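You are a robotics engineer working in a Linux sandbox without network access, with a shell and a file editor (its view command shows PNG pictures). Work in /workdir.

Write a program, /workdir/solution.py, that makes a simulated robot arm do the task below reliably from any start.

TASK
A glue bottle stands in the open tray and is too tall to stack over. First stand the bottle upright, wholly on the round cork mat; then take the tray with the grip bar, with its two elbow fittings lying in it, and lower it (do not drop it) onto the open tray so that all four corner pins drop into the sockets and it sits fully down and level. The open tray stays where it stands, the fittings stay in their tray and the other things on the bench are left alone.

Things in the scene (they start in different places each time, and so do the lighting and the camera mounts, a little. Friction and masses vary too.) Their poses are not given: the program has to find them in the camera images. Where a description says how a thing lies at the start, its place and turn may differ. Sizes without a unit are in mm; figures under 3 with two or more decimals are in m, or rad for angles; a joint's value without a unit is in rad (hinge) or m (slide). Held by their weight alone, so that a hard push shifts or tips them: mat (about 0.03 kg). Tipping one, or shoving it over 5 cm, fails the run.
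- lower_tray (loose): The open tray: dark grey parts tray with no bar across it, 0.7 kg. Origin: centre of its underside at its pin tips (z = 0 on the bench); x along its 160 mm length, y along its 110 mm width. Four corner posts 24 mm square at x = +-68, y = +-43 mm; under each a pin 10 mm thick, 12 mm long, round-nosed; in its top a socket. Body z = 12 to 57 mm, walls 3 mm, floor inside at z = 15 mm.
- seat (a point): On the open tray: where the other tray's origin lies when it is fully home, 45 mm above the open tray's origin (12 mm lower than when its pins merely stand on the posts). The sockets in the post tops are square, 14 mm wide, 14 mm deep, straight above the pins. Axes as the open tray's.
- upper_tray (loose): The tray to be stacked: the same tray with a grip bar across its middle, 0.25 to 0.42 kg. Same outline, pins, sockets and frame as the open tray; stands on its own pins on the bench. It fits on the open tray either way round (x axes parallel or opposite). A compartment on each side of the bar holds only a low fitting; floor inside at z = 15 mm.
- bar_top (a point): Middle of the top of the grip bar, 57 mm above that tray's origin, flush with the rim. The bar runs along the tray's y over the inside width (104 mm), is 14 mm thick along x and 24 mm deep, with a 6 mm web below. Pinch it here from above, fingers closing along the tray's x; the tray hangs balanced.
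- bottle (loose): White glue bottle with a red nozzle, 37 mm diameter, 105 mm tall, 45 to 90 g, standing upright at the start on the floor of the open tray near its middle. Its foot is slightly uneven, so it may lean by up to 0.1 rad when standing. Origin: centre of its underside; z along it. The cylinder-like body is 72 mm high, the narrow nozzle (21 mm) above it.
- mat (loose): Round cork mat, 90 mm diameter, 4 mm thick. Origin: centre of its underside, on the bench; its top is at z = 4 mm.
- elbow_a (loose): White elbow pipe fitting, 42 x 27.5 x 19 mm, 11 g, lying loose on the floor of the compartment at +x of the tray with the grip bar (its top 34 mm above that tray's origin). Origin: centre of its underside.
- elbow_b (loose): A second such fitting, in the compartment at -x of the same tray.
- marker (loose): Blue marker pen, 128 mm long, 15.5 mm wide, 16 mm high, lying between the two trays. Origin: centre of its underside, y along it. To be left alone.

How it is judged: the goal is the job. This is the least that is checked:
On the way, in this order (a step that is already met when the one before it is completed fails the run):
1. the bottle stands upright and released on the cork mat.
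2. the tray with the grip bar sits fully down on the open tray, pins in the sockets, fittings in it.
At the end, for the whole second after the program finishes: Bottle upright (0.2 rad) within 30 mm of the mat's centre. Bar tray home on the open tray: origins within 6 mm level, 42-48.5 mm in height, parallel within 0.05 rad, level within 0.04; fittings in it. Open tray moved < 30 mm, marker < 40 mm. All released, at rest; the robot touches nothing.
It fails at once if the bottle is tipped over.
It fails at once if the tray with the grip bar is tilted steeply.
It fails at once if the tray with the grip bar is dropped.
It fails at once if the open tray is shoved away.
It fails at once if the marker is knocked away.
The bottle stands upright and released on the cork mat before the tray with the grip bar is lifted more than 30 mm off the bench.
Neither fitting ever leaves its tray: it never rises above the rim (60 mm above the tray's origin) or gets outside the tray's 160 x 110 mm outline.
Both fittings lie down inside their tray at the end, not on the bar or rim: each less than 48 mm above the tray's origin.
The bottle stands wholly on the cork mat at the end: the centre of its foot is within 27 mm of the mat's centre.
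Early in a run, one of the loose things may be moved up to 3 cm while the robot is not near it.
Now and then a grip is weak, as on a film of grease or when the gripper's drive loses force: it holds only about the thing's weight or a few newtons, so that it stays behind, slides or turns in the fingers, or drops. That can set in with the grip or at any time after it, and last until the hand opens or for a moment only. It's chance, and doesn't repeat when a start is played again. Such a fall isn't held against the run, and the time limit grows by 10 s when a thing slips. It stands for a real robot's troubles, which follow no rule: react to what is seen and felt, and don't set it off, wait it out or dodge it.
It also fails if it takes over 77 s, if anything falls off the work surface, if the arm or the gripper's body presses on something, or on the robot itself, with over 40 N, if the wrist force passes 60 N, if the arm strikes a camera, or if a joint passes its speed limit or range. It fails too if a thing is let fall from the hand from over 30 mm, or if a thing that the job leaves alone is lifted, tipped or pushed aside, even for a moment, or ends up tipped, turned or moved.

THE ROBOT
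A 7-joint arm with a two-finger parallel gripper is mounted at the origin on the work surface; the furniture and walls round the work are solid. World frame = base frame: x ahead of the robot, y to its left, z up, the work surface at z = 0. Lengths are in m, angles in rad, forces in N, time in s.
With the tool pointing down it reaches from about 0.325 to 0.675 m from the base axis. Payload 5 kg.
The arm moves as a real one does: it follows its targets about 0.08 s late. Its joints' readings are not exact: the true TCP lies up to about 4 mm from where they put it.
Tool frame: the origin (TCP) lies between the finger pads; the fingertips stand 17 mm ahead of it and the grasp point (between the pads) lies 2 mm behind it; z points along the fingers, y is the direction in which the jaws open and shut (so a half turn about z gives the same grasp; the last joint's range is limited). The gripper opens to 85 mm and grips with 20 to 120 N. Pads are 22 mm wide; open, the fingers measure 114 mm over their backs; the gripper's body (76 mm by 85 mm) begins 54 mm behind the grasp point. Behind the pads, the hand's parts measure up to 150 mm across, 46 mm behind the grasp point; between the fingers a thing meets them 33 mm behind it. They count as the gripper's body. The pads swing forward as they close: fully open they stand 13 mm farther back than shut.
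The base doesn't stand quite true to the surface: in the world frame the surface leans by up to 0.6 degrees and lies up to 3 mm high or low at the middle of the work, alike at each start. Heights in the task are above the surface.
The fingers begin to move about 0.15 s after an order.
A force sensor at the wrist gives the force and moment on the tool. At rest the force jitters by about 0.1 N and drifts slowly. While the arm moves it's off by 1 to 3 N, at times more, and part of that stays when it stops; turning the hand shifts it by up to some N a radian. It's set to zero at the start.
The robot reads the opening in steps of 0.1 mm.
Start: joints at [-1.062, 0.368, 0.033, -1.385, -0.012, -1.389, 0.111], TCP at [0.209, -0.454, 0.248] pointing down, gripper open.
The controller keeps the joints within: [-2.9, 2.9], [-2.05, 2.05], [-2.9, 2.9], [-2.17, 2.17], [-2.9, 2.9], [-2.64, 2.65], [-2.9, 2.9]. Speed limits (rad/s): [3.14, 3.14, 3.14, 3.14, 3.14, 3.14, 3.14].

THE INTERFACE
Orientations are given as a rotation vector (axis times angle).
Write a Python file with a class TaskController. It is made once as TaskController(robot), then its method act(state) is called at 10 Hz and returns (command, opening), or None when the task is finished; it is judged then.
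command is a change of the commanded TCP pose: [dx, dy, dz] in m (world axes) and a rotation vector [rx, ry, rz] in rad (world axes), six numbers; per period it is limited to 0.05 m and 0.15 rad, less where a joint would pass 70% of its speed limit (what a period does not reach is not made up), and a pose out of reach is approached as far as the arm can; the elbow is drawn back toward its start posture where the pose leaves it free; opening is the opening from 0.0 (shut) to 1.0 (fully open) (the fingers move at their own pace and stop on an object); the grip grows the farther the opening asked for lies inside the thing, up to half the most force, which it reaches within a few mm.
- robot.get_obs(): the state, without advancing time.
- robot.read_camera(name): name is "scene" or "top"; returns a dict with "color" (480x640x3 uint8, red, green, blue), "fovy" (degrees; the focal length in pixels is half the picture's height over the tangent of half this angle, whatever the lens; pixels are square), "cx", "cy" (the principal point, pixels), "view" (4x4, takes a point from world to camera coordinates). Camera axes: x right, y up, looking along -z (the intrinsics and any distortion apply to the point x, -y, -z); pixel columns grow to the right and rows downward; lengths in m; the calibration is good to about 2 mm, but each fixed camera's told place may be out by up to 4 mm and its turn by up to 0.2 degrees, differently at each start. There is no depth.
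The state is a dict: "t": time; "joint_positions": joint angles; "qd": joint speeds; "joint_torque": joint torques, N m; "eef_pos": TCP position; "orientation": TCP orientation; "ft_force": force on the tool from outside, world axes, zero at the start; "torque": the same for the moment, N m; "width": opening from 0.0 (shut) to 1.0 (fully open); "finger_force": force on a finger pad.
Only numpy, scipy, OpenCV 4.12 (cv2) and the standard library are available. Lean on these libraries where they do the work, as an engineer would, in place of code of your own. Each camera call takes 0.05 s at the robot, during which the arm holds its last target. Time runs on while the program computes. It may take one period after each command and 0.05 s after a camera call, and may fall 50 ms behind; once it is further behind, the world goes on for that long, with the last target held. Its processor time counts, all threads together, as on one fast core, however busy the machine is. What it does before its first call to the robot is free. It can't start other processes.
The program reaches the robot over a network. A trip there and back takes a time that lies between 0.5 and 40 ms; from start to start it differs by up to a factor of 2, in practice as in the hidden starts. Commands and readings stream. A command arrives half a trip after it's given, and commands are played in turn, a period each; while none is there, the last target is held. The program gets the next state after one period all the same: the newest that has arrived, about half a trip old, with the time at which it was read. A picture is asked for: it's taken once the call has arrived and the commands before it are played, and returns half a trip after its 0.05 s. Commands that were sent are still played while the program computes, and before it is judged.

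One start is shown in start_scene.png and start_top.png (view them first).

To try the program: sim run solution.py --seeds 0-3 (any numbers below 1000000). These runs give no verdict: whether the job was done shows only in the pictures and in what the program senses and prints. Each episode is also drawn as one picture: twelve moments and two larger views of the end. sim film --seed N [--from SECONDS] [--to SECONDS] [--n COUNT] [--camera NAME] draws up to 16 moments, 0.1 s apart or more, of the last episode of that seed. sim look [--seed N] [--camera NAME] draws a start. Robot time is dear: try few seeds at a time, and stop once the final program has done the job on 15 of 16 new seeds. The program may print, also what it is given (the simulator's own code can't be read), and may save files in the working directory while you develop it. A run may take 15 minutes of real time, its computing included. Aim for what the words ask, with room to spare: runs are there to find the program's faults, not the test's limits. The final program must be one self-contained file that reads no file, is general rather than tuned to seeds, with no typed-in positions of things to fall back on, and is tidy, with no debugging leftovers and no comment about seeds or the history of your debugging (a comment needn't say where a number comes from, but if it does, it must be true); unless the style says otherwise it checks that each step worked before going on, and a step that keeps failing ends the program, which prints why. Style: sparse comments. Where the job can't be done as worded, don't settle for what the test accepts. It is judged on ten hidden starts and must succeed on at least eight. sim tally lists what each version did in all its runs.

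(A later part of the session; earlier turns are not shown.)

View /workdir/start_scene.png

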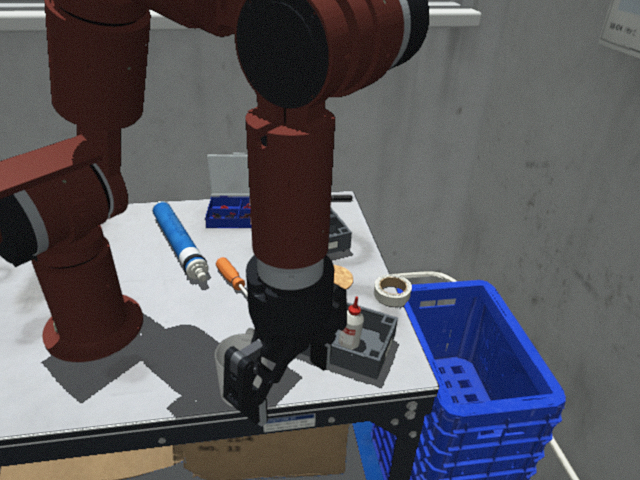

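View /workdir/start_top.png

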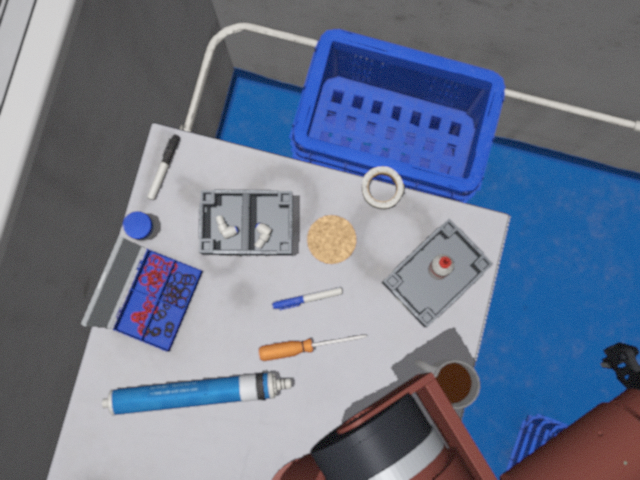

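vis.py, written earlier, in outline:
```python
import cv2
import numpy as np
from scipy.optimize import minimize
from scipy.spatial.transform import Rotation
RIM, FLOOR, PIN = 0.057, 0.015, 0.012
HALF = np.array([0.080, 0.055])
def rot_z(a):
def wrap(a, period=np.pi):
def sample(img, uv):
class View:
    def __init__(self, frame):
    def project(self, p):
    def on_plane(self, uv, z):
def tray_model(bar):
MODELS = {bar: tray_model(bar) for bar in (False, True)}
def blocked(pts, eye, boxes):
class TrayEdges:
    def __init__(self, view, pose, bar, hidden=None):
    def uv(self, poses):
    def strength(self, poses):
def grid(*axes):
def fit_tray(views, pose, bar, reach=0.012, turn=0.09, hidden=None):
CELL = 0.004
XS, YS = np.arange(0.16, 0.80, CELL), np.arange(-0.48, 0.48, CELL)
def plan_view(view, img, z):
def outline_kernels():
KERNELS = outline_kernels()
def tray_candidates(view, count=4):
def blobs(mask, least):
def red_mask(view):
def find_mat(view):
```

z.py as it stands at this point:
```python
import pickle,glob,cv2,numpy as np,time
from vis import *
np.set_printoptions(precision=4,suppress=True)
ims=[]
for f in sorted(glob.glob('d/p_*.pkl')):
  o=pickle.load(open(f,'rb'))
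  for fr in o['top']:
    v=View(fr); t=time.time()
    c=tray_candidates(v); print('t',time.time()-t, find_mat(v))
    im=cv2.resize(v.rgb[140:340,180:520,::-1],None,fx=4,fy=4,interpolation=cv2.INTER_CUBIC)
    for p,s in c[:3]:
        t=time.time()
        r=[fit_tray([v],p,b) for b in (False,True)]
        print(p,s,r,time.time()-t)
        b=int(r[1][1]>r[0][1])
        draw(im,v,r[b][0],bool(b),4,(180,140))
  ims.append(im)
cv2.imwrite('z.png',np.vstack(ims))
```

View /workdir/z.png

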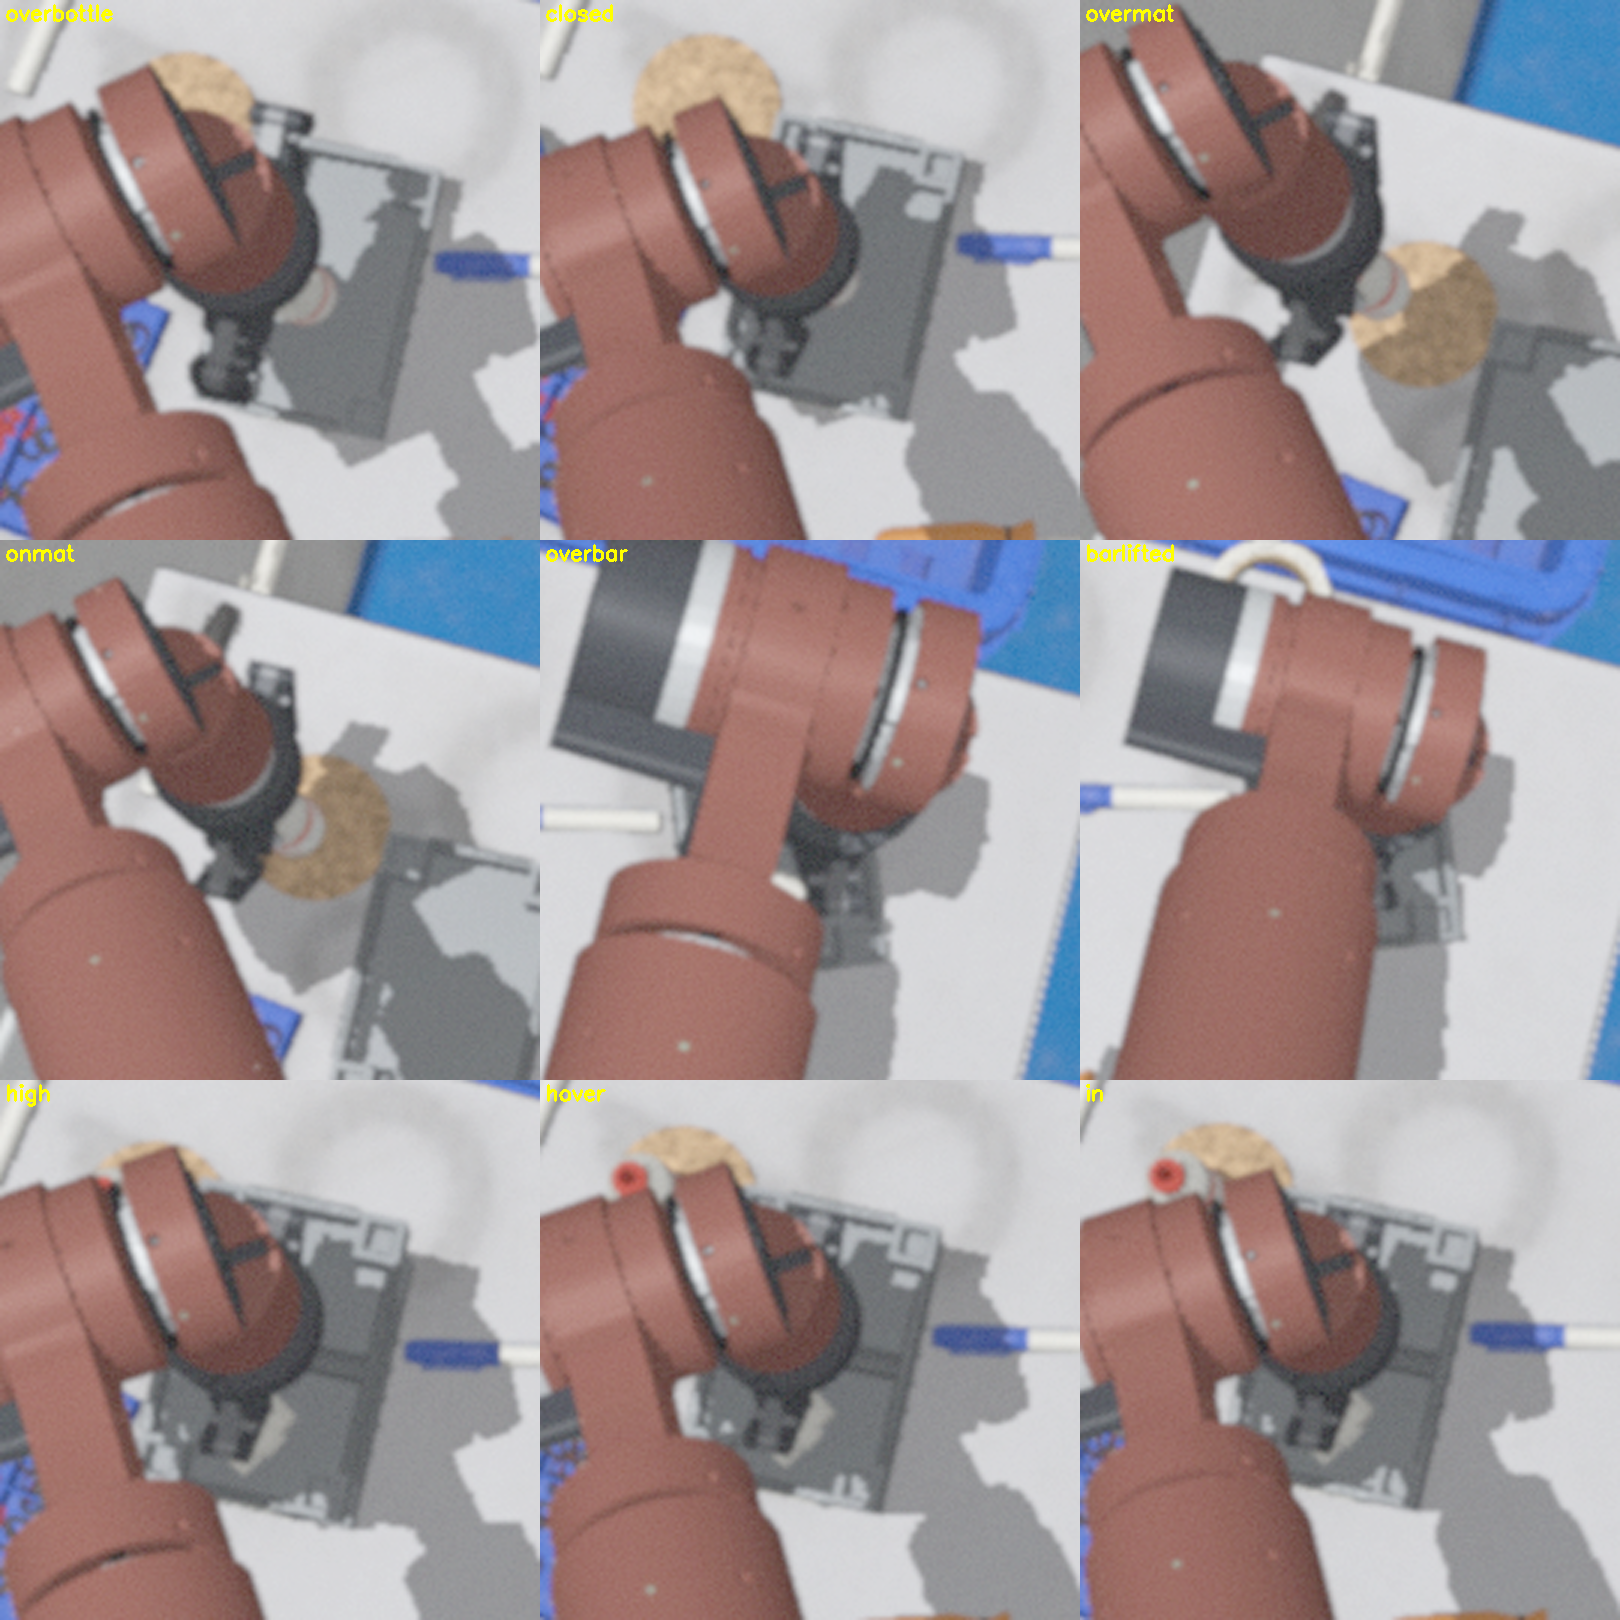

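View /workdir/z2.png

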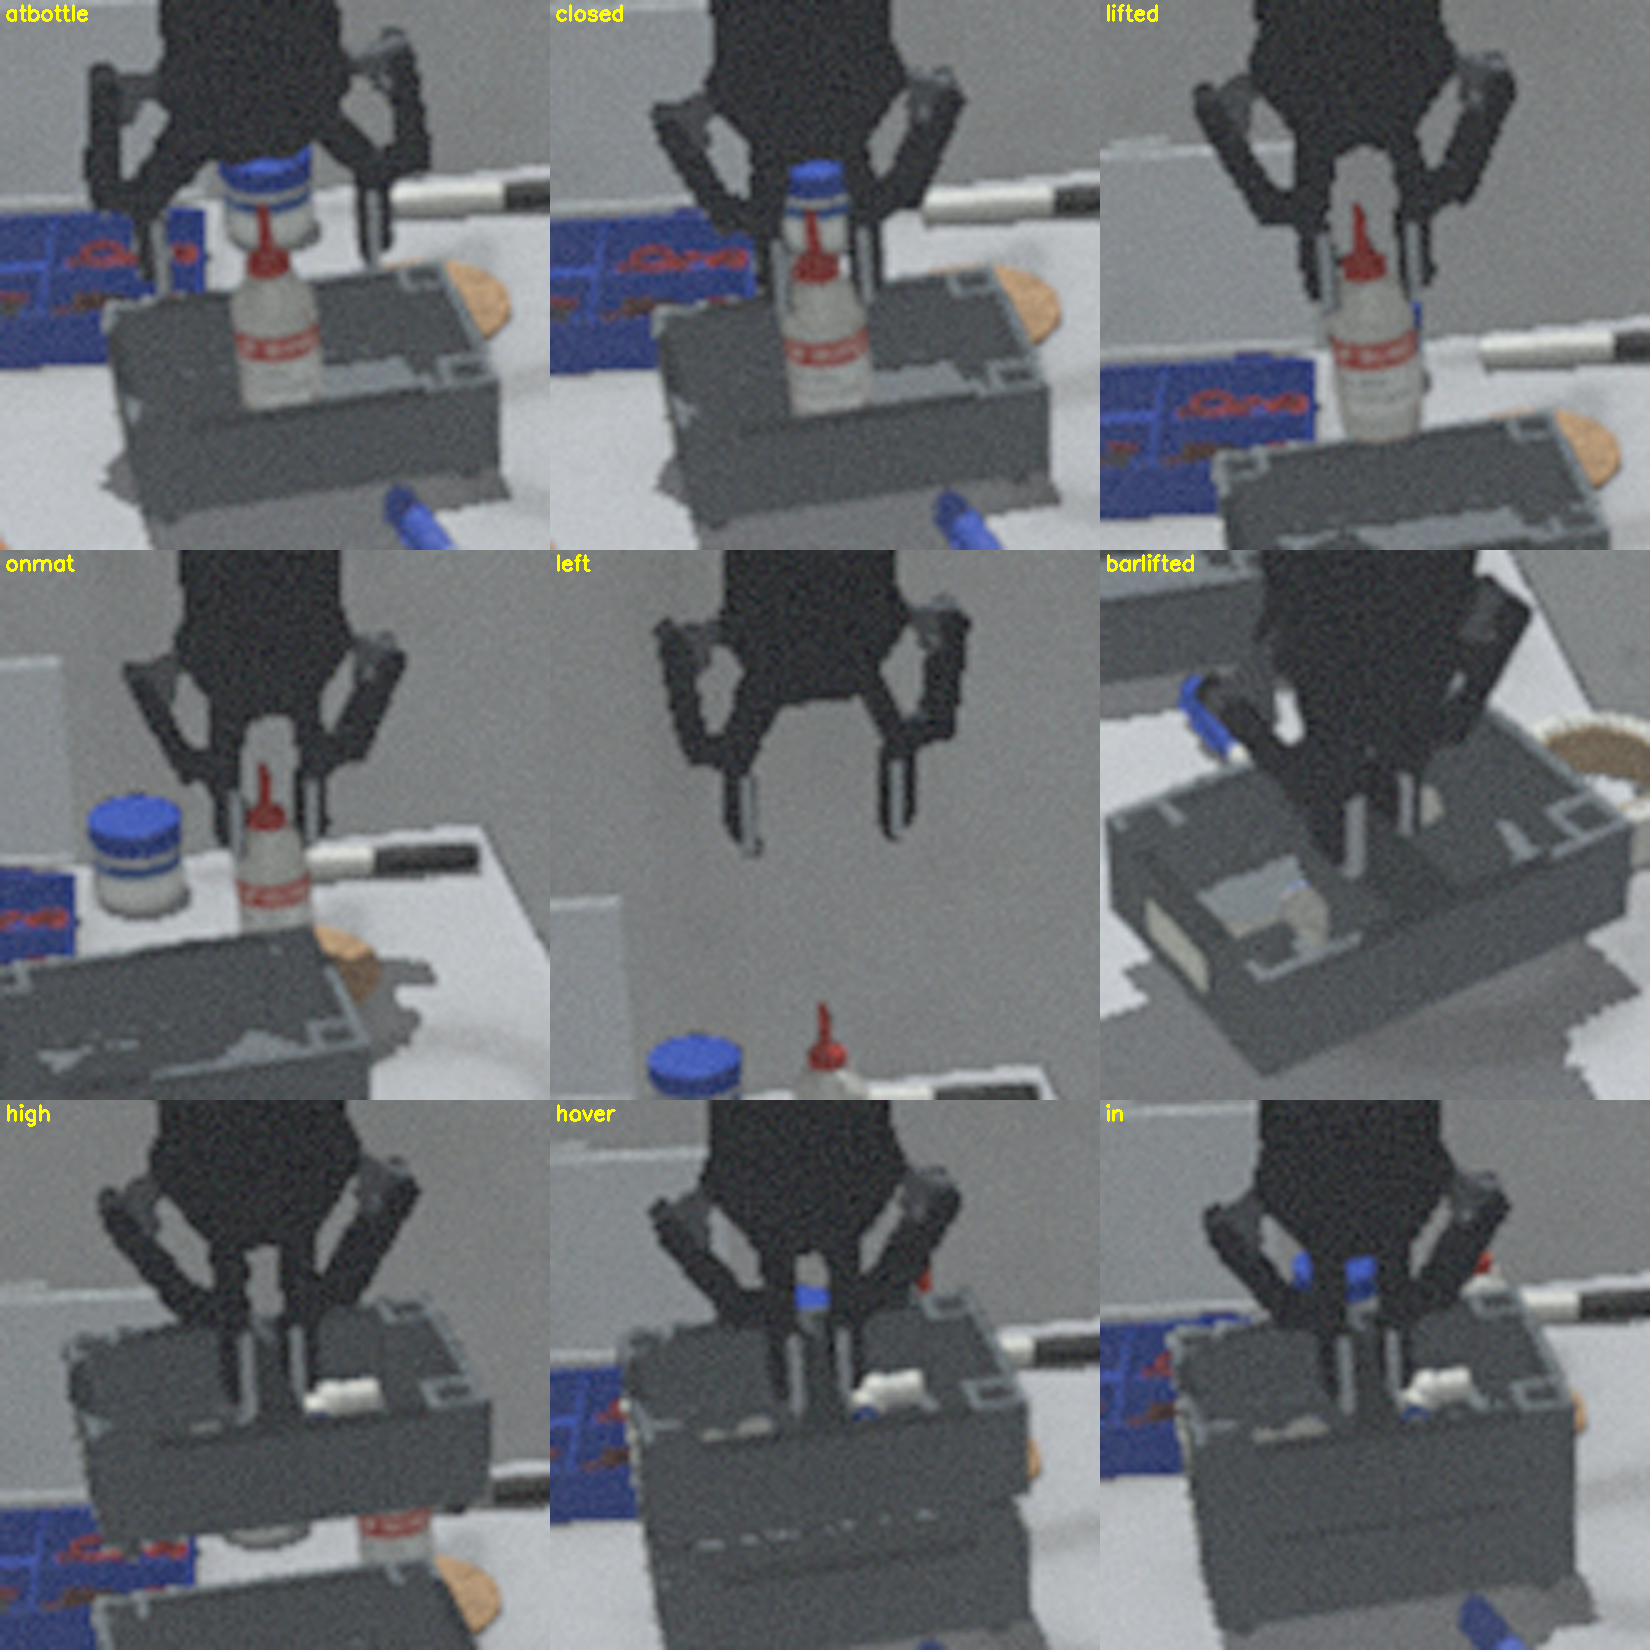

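```bash
cd /workdir; cat > z.py <<'E'
import pickle,sys,numpy as np,cv2
from vis import *
np.set_printoptions(precision=4,suppress=True,linewidth=200)
log,ims=pickle.load(open('d/r_217296.pkl','rb'))
I={(t,c):(View(f),st) for t,c,f,st in ims}
print('end',fit_tray([I['end','top'][0]],[.4257,.1046,.043,2.9258],False), 'park',fit_tray([I['park','top'][0]],[.4257,.1046,0,2.9258],False))
for tag in ('start','park','end'):
    v=I[tag,'top'][0]; print(tag,[(v.on_plane(b[1],.09),b[2]) for b in blobs(red_mask(v),30) if b[1][1]<260],find_mat(v))
for tag in ('overbar','left'):
  for z in (0,-.003): print('scene',tag,fit_tray([I[tag,'scene'][0]],[.4257,.1046,z,2.9258],False),fit_tray([I[tag,'scene'][0]],[.4288,-.1508,z,.1013],False))
out=[]
for tag in ('barlifted','high','hover','in'):
    v,st=I[tag,'top']; R=Rotation.from_rotvec(st['orientation']).as_matrix(); p=st['eef_pos']
    arm=cv2.dilate((((v.hsv[...,0]<12)|(v.hsv[...,0]>170))&(v.hsv[...,1]>70)).astype(np.float32),np.ones((7,7)))
    def hidden(view,w):
        boxes=np.array([[[-.045,-.045,-.40],[.045,.045,-.05]],[[-.02,-.07,-.10],[.02,.07,-.02]]])
        return blocked((w-p)@R,(view.eye-p)@R,boxes)|(sample(arm,view.project(w))>0)
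    pose=np.r_[p-[0,0,.055],np.arctan2(R[1,1],R[0,1])]
    r=fit_tray([v],pose,False,hidden=hidden); print(tag,pose,(r[0]-pose)*1000,r[1],len(TrayEdges(v,pose,False,hidden).pts))
    u=np.round(v.project(p)).astype(int)-70
    im=cv2.resize(v.rgb[u[1]:u[1]+140,u[0]:u[0]+140,::-1],None,fx=5,fy=5,interpolation=cv2.INTER_CUBIC); im=(255*(im/255)**0.7).astype(np.uint8)
    draw(im,v,r[0],False,5,u,hidden=hidden); out.append(im)
cv2.imwrite('z.png',np.vstack([np.hstack(out[:2]),np.hstack(out[2:])]))
for ph,st,p,op in log[::15]: print(ph,st['joint_positions'],st['ft_force'])
E
python3 z.py
```

View /workdir/z.png

```text
end (array([0.4259, 0.1028, 0.043 , 2.9258]), np.float32(0.29276648)) park (array([0.4257, 0.1046, 0.    , 2.9258]), np.float32(0.268025))
start [] (array([0.524, 0.208]), np.float32(0.9239816))
park [(array([0.5225, 0.2079, 0.09  ]), np.int32(81))] (array([0.524, 0.188]), np.float32(0.6737995))
end [(array([0.5225, 0.2079, 0.09  ]), np.int32(82))] (array([0.524, 0.192]), np.float32(0.64773345))
scene overbar (array([0.4233, 0.1055, 0.    , 2.9243]), np.float32(0.50904685)) (array([ 0.4265, -0.1504,  0.    ,  0.0903]), np.float32(0.42538646))
scene overbar (array([ 0.425 ,  0.11  , -0.003 ,  2.9243]), np.float32(0.51605964)) (array([ 0.4282, -0.1472, -0.003 ,  0.0913]), np.float32(0.42863238))
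scene left (array([0.4238, 0.1056, 0.    , 2.9273]), np.float32(0.4198356)) (array([ 0.4262, -0.1504,  0.    ,  0.0888]), np.float32(0.5836572))
scene left (array([ 0.4256,  0.1101, -0.003 ,  2.9243]), np.float32(0.418599)) (array([ 0.4278, -0.1474, -0.003 ,  0.0913]), np.float32(0.5864265))
barlifted [ 0.4287 -0.1509  0.0149 -3.0405] [ 0.05  0.7   0.   19.5 ] 0.105881594 66
high [0.4257 0.1048 0.1303 2.9277] [-2.4  -3.85  0.   55.  ] 0.1547066 183
hover [0.425  0.1042 0.0659 2.9258] [ 0.8  -1.25  0.   -1.5 ] 0.23607895 171
in [0.4258 0.1046 0.043  2.926 ] [ 0.4 -1.   0.   0. ] 0.21759184 172
 [-1.0618  0.3678  0.0328 -1.3855 -0.0119 -1.3889  0.1114] [0. 0. 0.]
to [-0.7666  0.083   0.1403 -1.7917 -0.0159 -1.2679 -0.2914] [-1.0874 -0.1682 -0.1697]
to [-0.0934  0.0866  0.3892 -1.8677 -0.0365 -1.1935 -0.751 ] [-0.7569 -1.225   0.0954]
down [ 0.1797  0.2412  0.2586 -1.7974 -0.0652 -1.1117 -0.8944] [-0.3678 -1.0019 -0.3823]
down [ 0.3029  0.3535  0.1124 -1.8617 -0.0482 -0.9267 -0.9173] [-0.5081 -0.9072 -0.0135]
close [ 0.3647  0.3871  0.0347 -1.8571 -0.0173 -0.8951 -0.9472] [ 0.491  -1.1776  2.3712]
lift [ 0.3959  0.2987 -0.0044 -1.7497  0.002  -1.0928 -0.9638] [-0.5468 -0.7522 -0.6181]
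carry [ 0.4169  0.5673  0.0793 -1.3277 -0.0431 -1.2455 -0.8553] [-0.6752 -1.0296 -0.8271]
place [ 0.4273  0.6419  0.0633 -1.4217 -0.0438 -1.0786 -0.8561] [-0.6575 -0.9283 -0.7135]
place [ 0.4308  0.6574  0.0577 -1.4332 -0.0402 -1.0517 -0.8581] [-1.3655 -1.0009  5.9455]
up [ 0.4323  0.6381  0.0555 -1.4135 -0.0379 -1.0977 -0.8598] [-0.8973 -0.8629 -0.3282]
park [ 0.399   0.4592 -0.0014 -1.3811  0.0004 -1.3012 -0.7285] [-1.0005 -0.649   0.2893]
park [ 0.0741  0.2237 -0.3777 -1.6843  0.0864 -1.248  -0.1295] [-0.2485  0.4982 -0.4734]
park [-0.5089  0.3651 -0.415  -1.4736  0.1536 -1.332   0.2016] [0.3689 0.1476 0.2703]
tobar [-0.1939  0.2999 -0.2087 -1.6091  0.0655 -1.2351  0.9844] [-0.2609  0.2685  0.155 ]
tobar [-0.1362  0.4239 -0.1195 -1.7321  0.0522 -0.9892  1.1953] [ 0.1135  0.4404 -0.1414]
touchbar [-0.16    0.4674 -0.0886 -1.779   0.0506 -0.8968  1.1993] [ 0.1468 -0.1526  0.1684]
touchbar [-0.1707  0.4611 -0.0742 -1.7806  0.0409 -0.905   1.2074] [ 0.4507 -0.0618  0.5447]
downbar [-0.1782  0.4655 -0.0644 -1.7885  0.0367 -0.887   1.2111] [ 0.0928  0.2743 -0.0327]
closebar [-0.1826  0.4991 -0.0588 -1.8088  0.0367 -0.835   1.2111] [0.2501 0.0353 0.2234]
liftbar [-0.1834  0.4749 -0.0576 -1.7957  0.0361 -0.8724  1.2125] [ 0.085  -0.0095 -3.206 ]
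liftbar [-0.1843  0.3247 -0.0535 -1.6448  0.0177 -1.1715  1.2272] [ 0.1073  0.1268 -3.0396]
carrybar [ 0.2217  0.2482  0.0146 -1.7368 -0.0042 -1.1583  1.9592] [ 0.9092  0.7384 -3.883 ]
carrybar [ 0.3561  0.3448  0.0007 -1.7982 -0.0013 -1.0002  2.1444] [ 0.3837 -0.2245 -4.2581]
insert [ 0.3774  0.3609 -0.0265 -1.7994  0.0108 -0.9796  2.1336] [ 0.4164  0.2099 -3.2047]
insert [ 0.3897  0.3776 -0.0423 -1.809   0.0186 -0.9557  2.1267] [ 0.4776  0.1076 -3.0566]
insert [ 0.3969  0.3933 -0.0516 -1.8175  0.0242 -0.9316  2.1218] [ 0.8876  2.379  -1.6881]
rel [ 0.4013  0.3983 -0.0575 -1.8195  0.0273 -0.9255  2.1189] [0.3824 0.058  0.2185]
rel [ 0.3296  0.2005 -0.084  -1.6905  0.0152 -1.2543  1.957 ] [ 0.7683  0.7037 -0.2591]
rel [-0.3285  0.2044 -0.2972 -1.6609  0.0585 -1.2834  0.6386] [-0.3753  0.207   0.2392]
```

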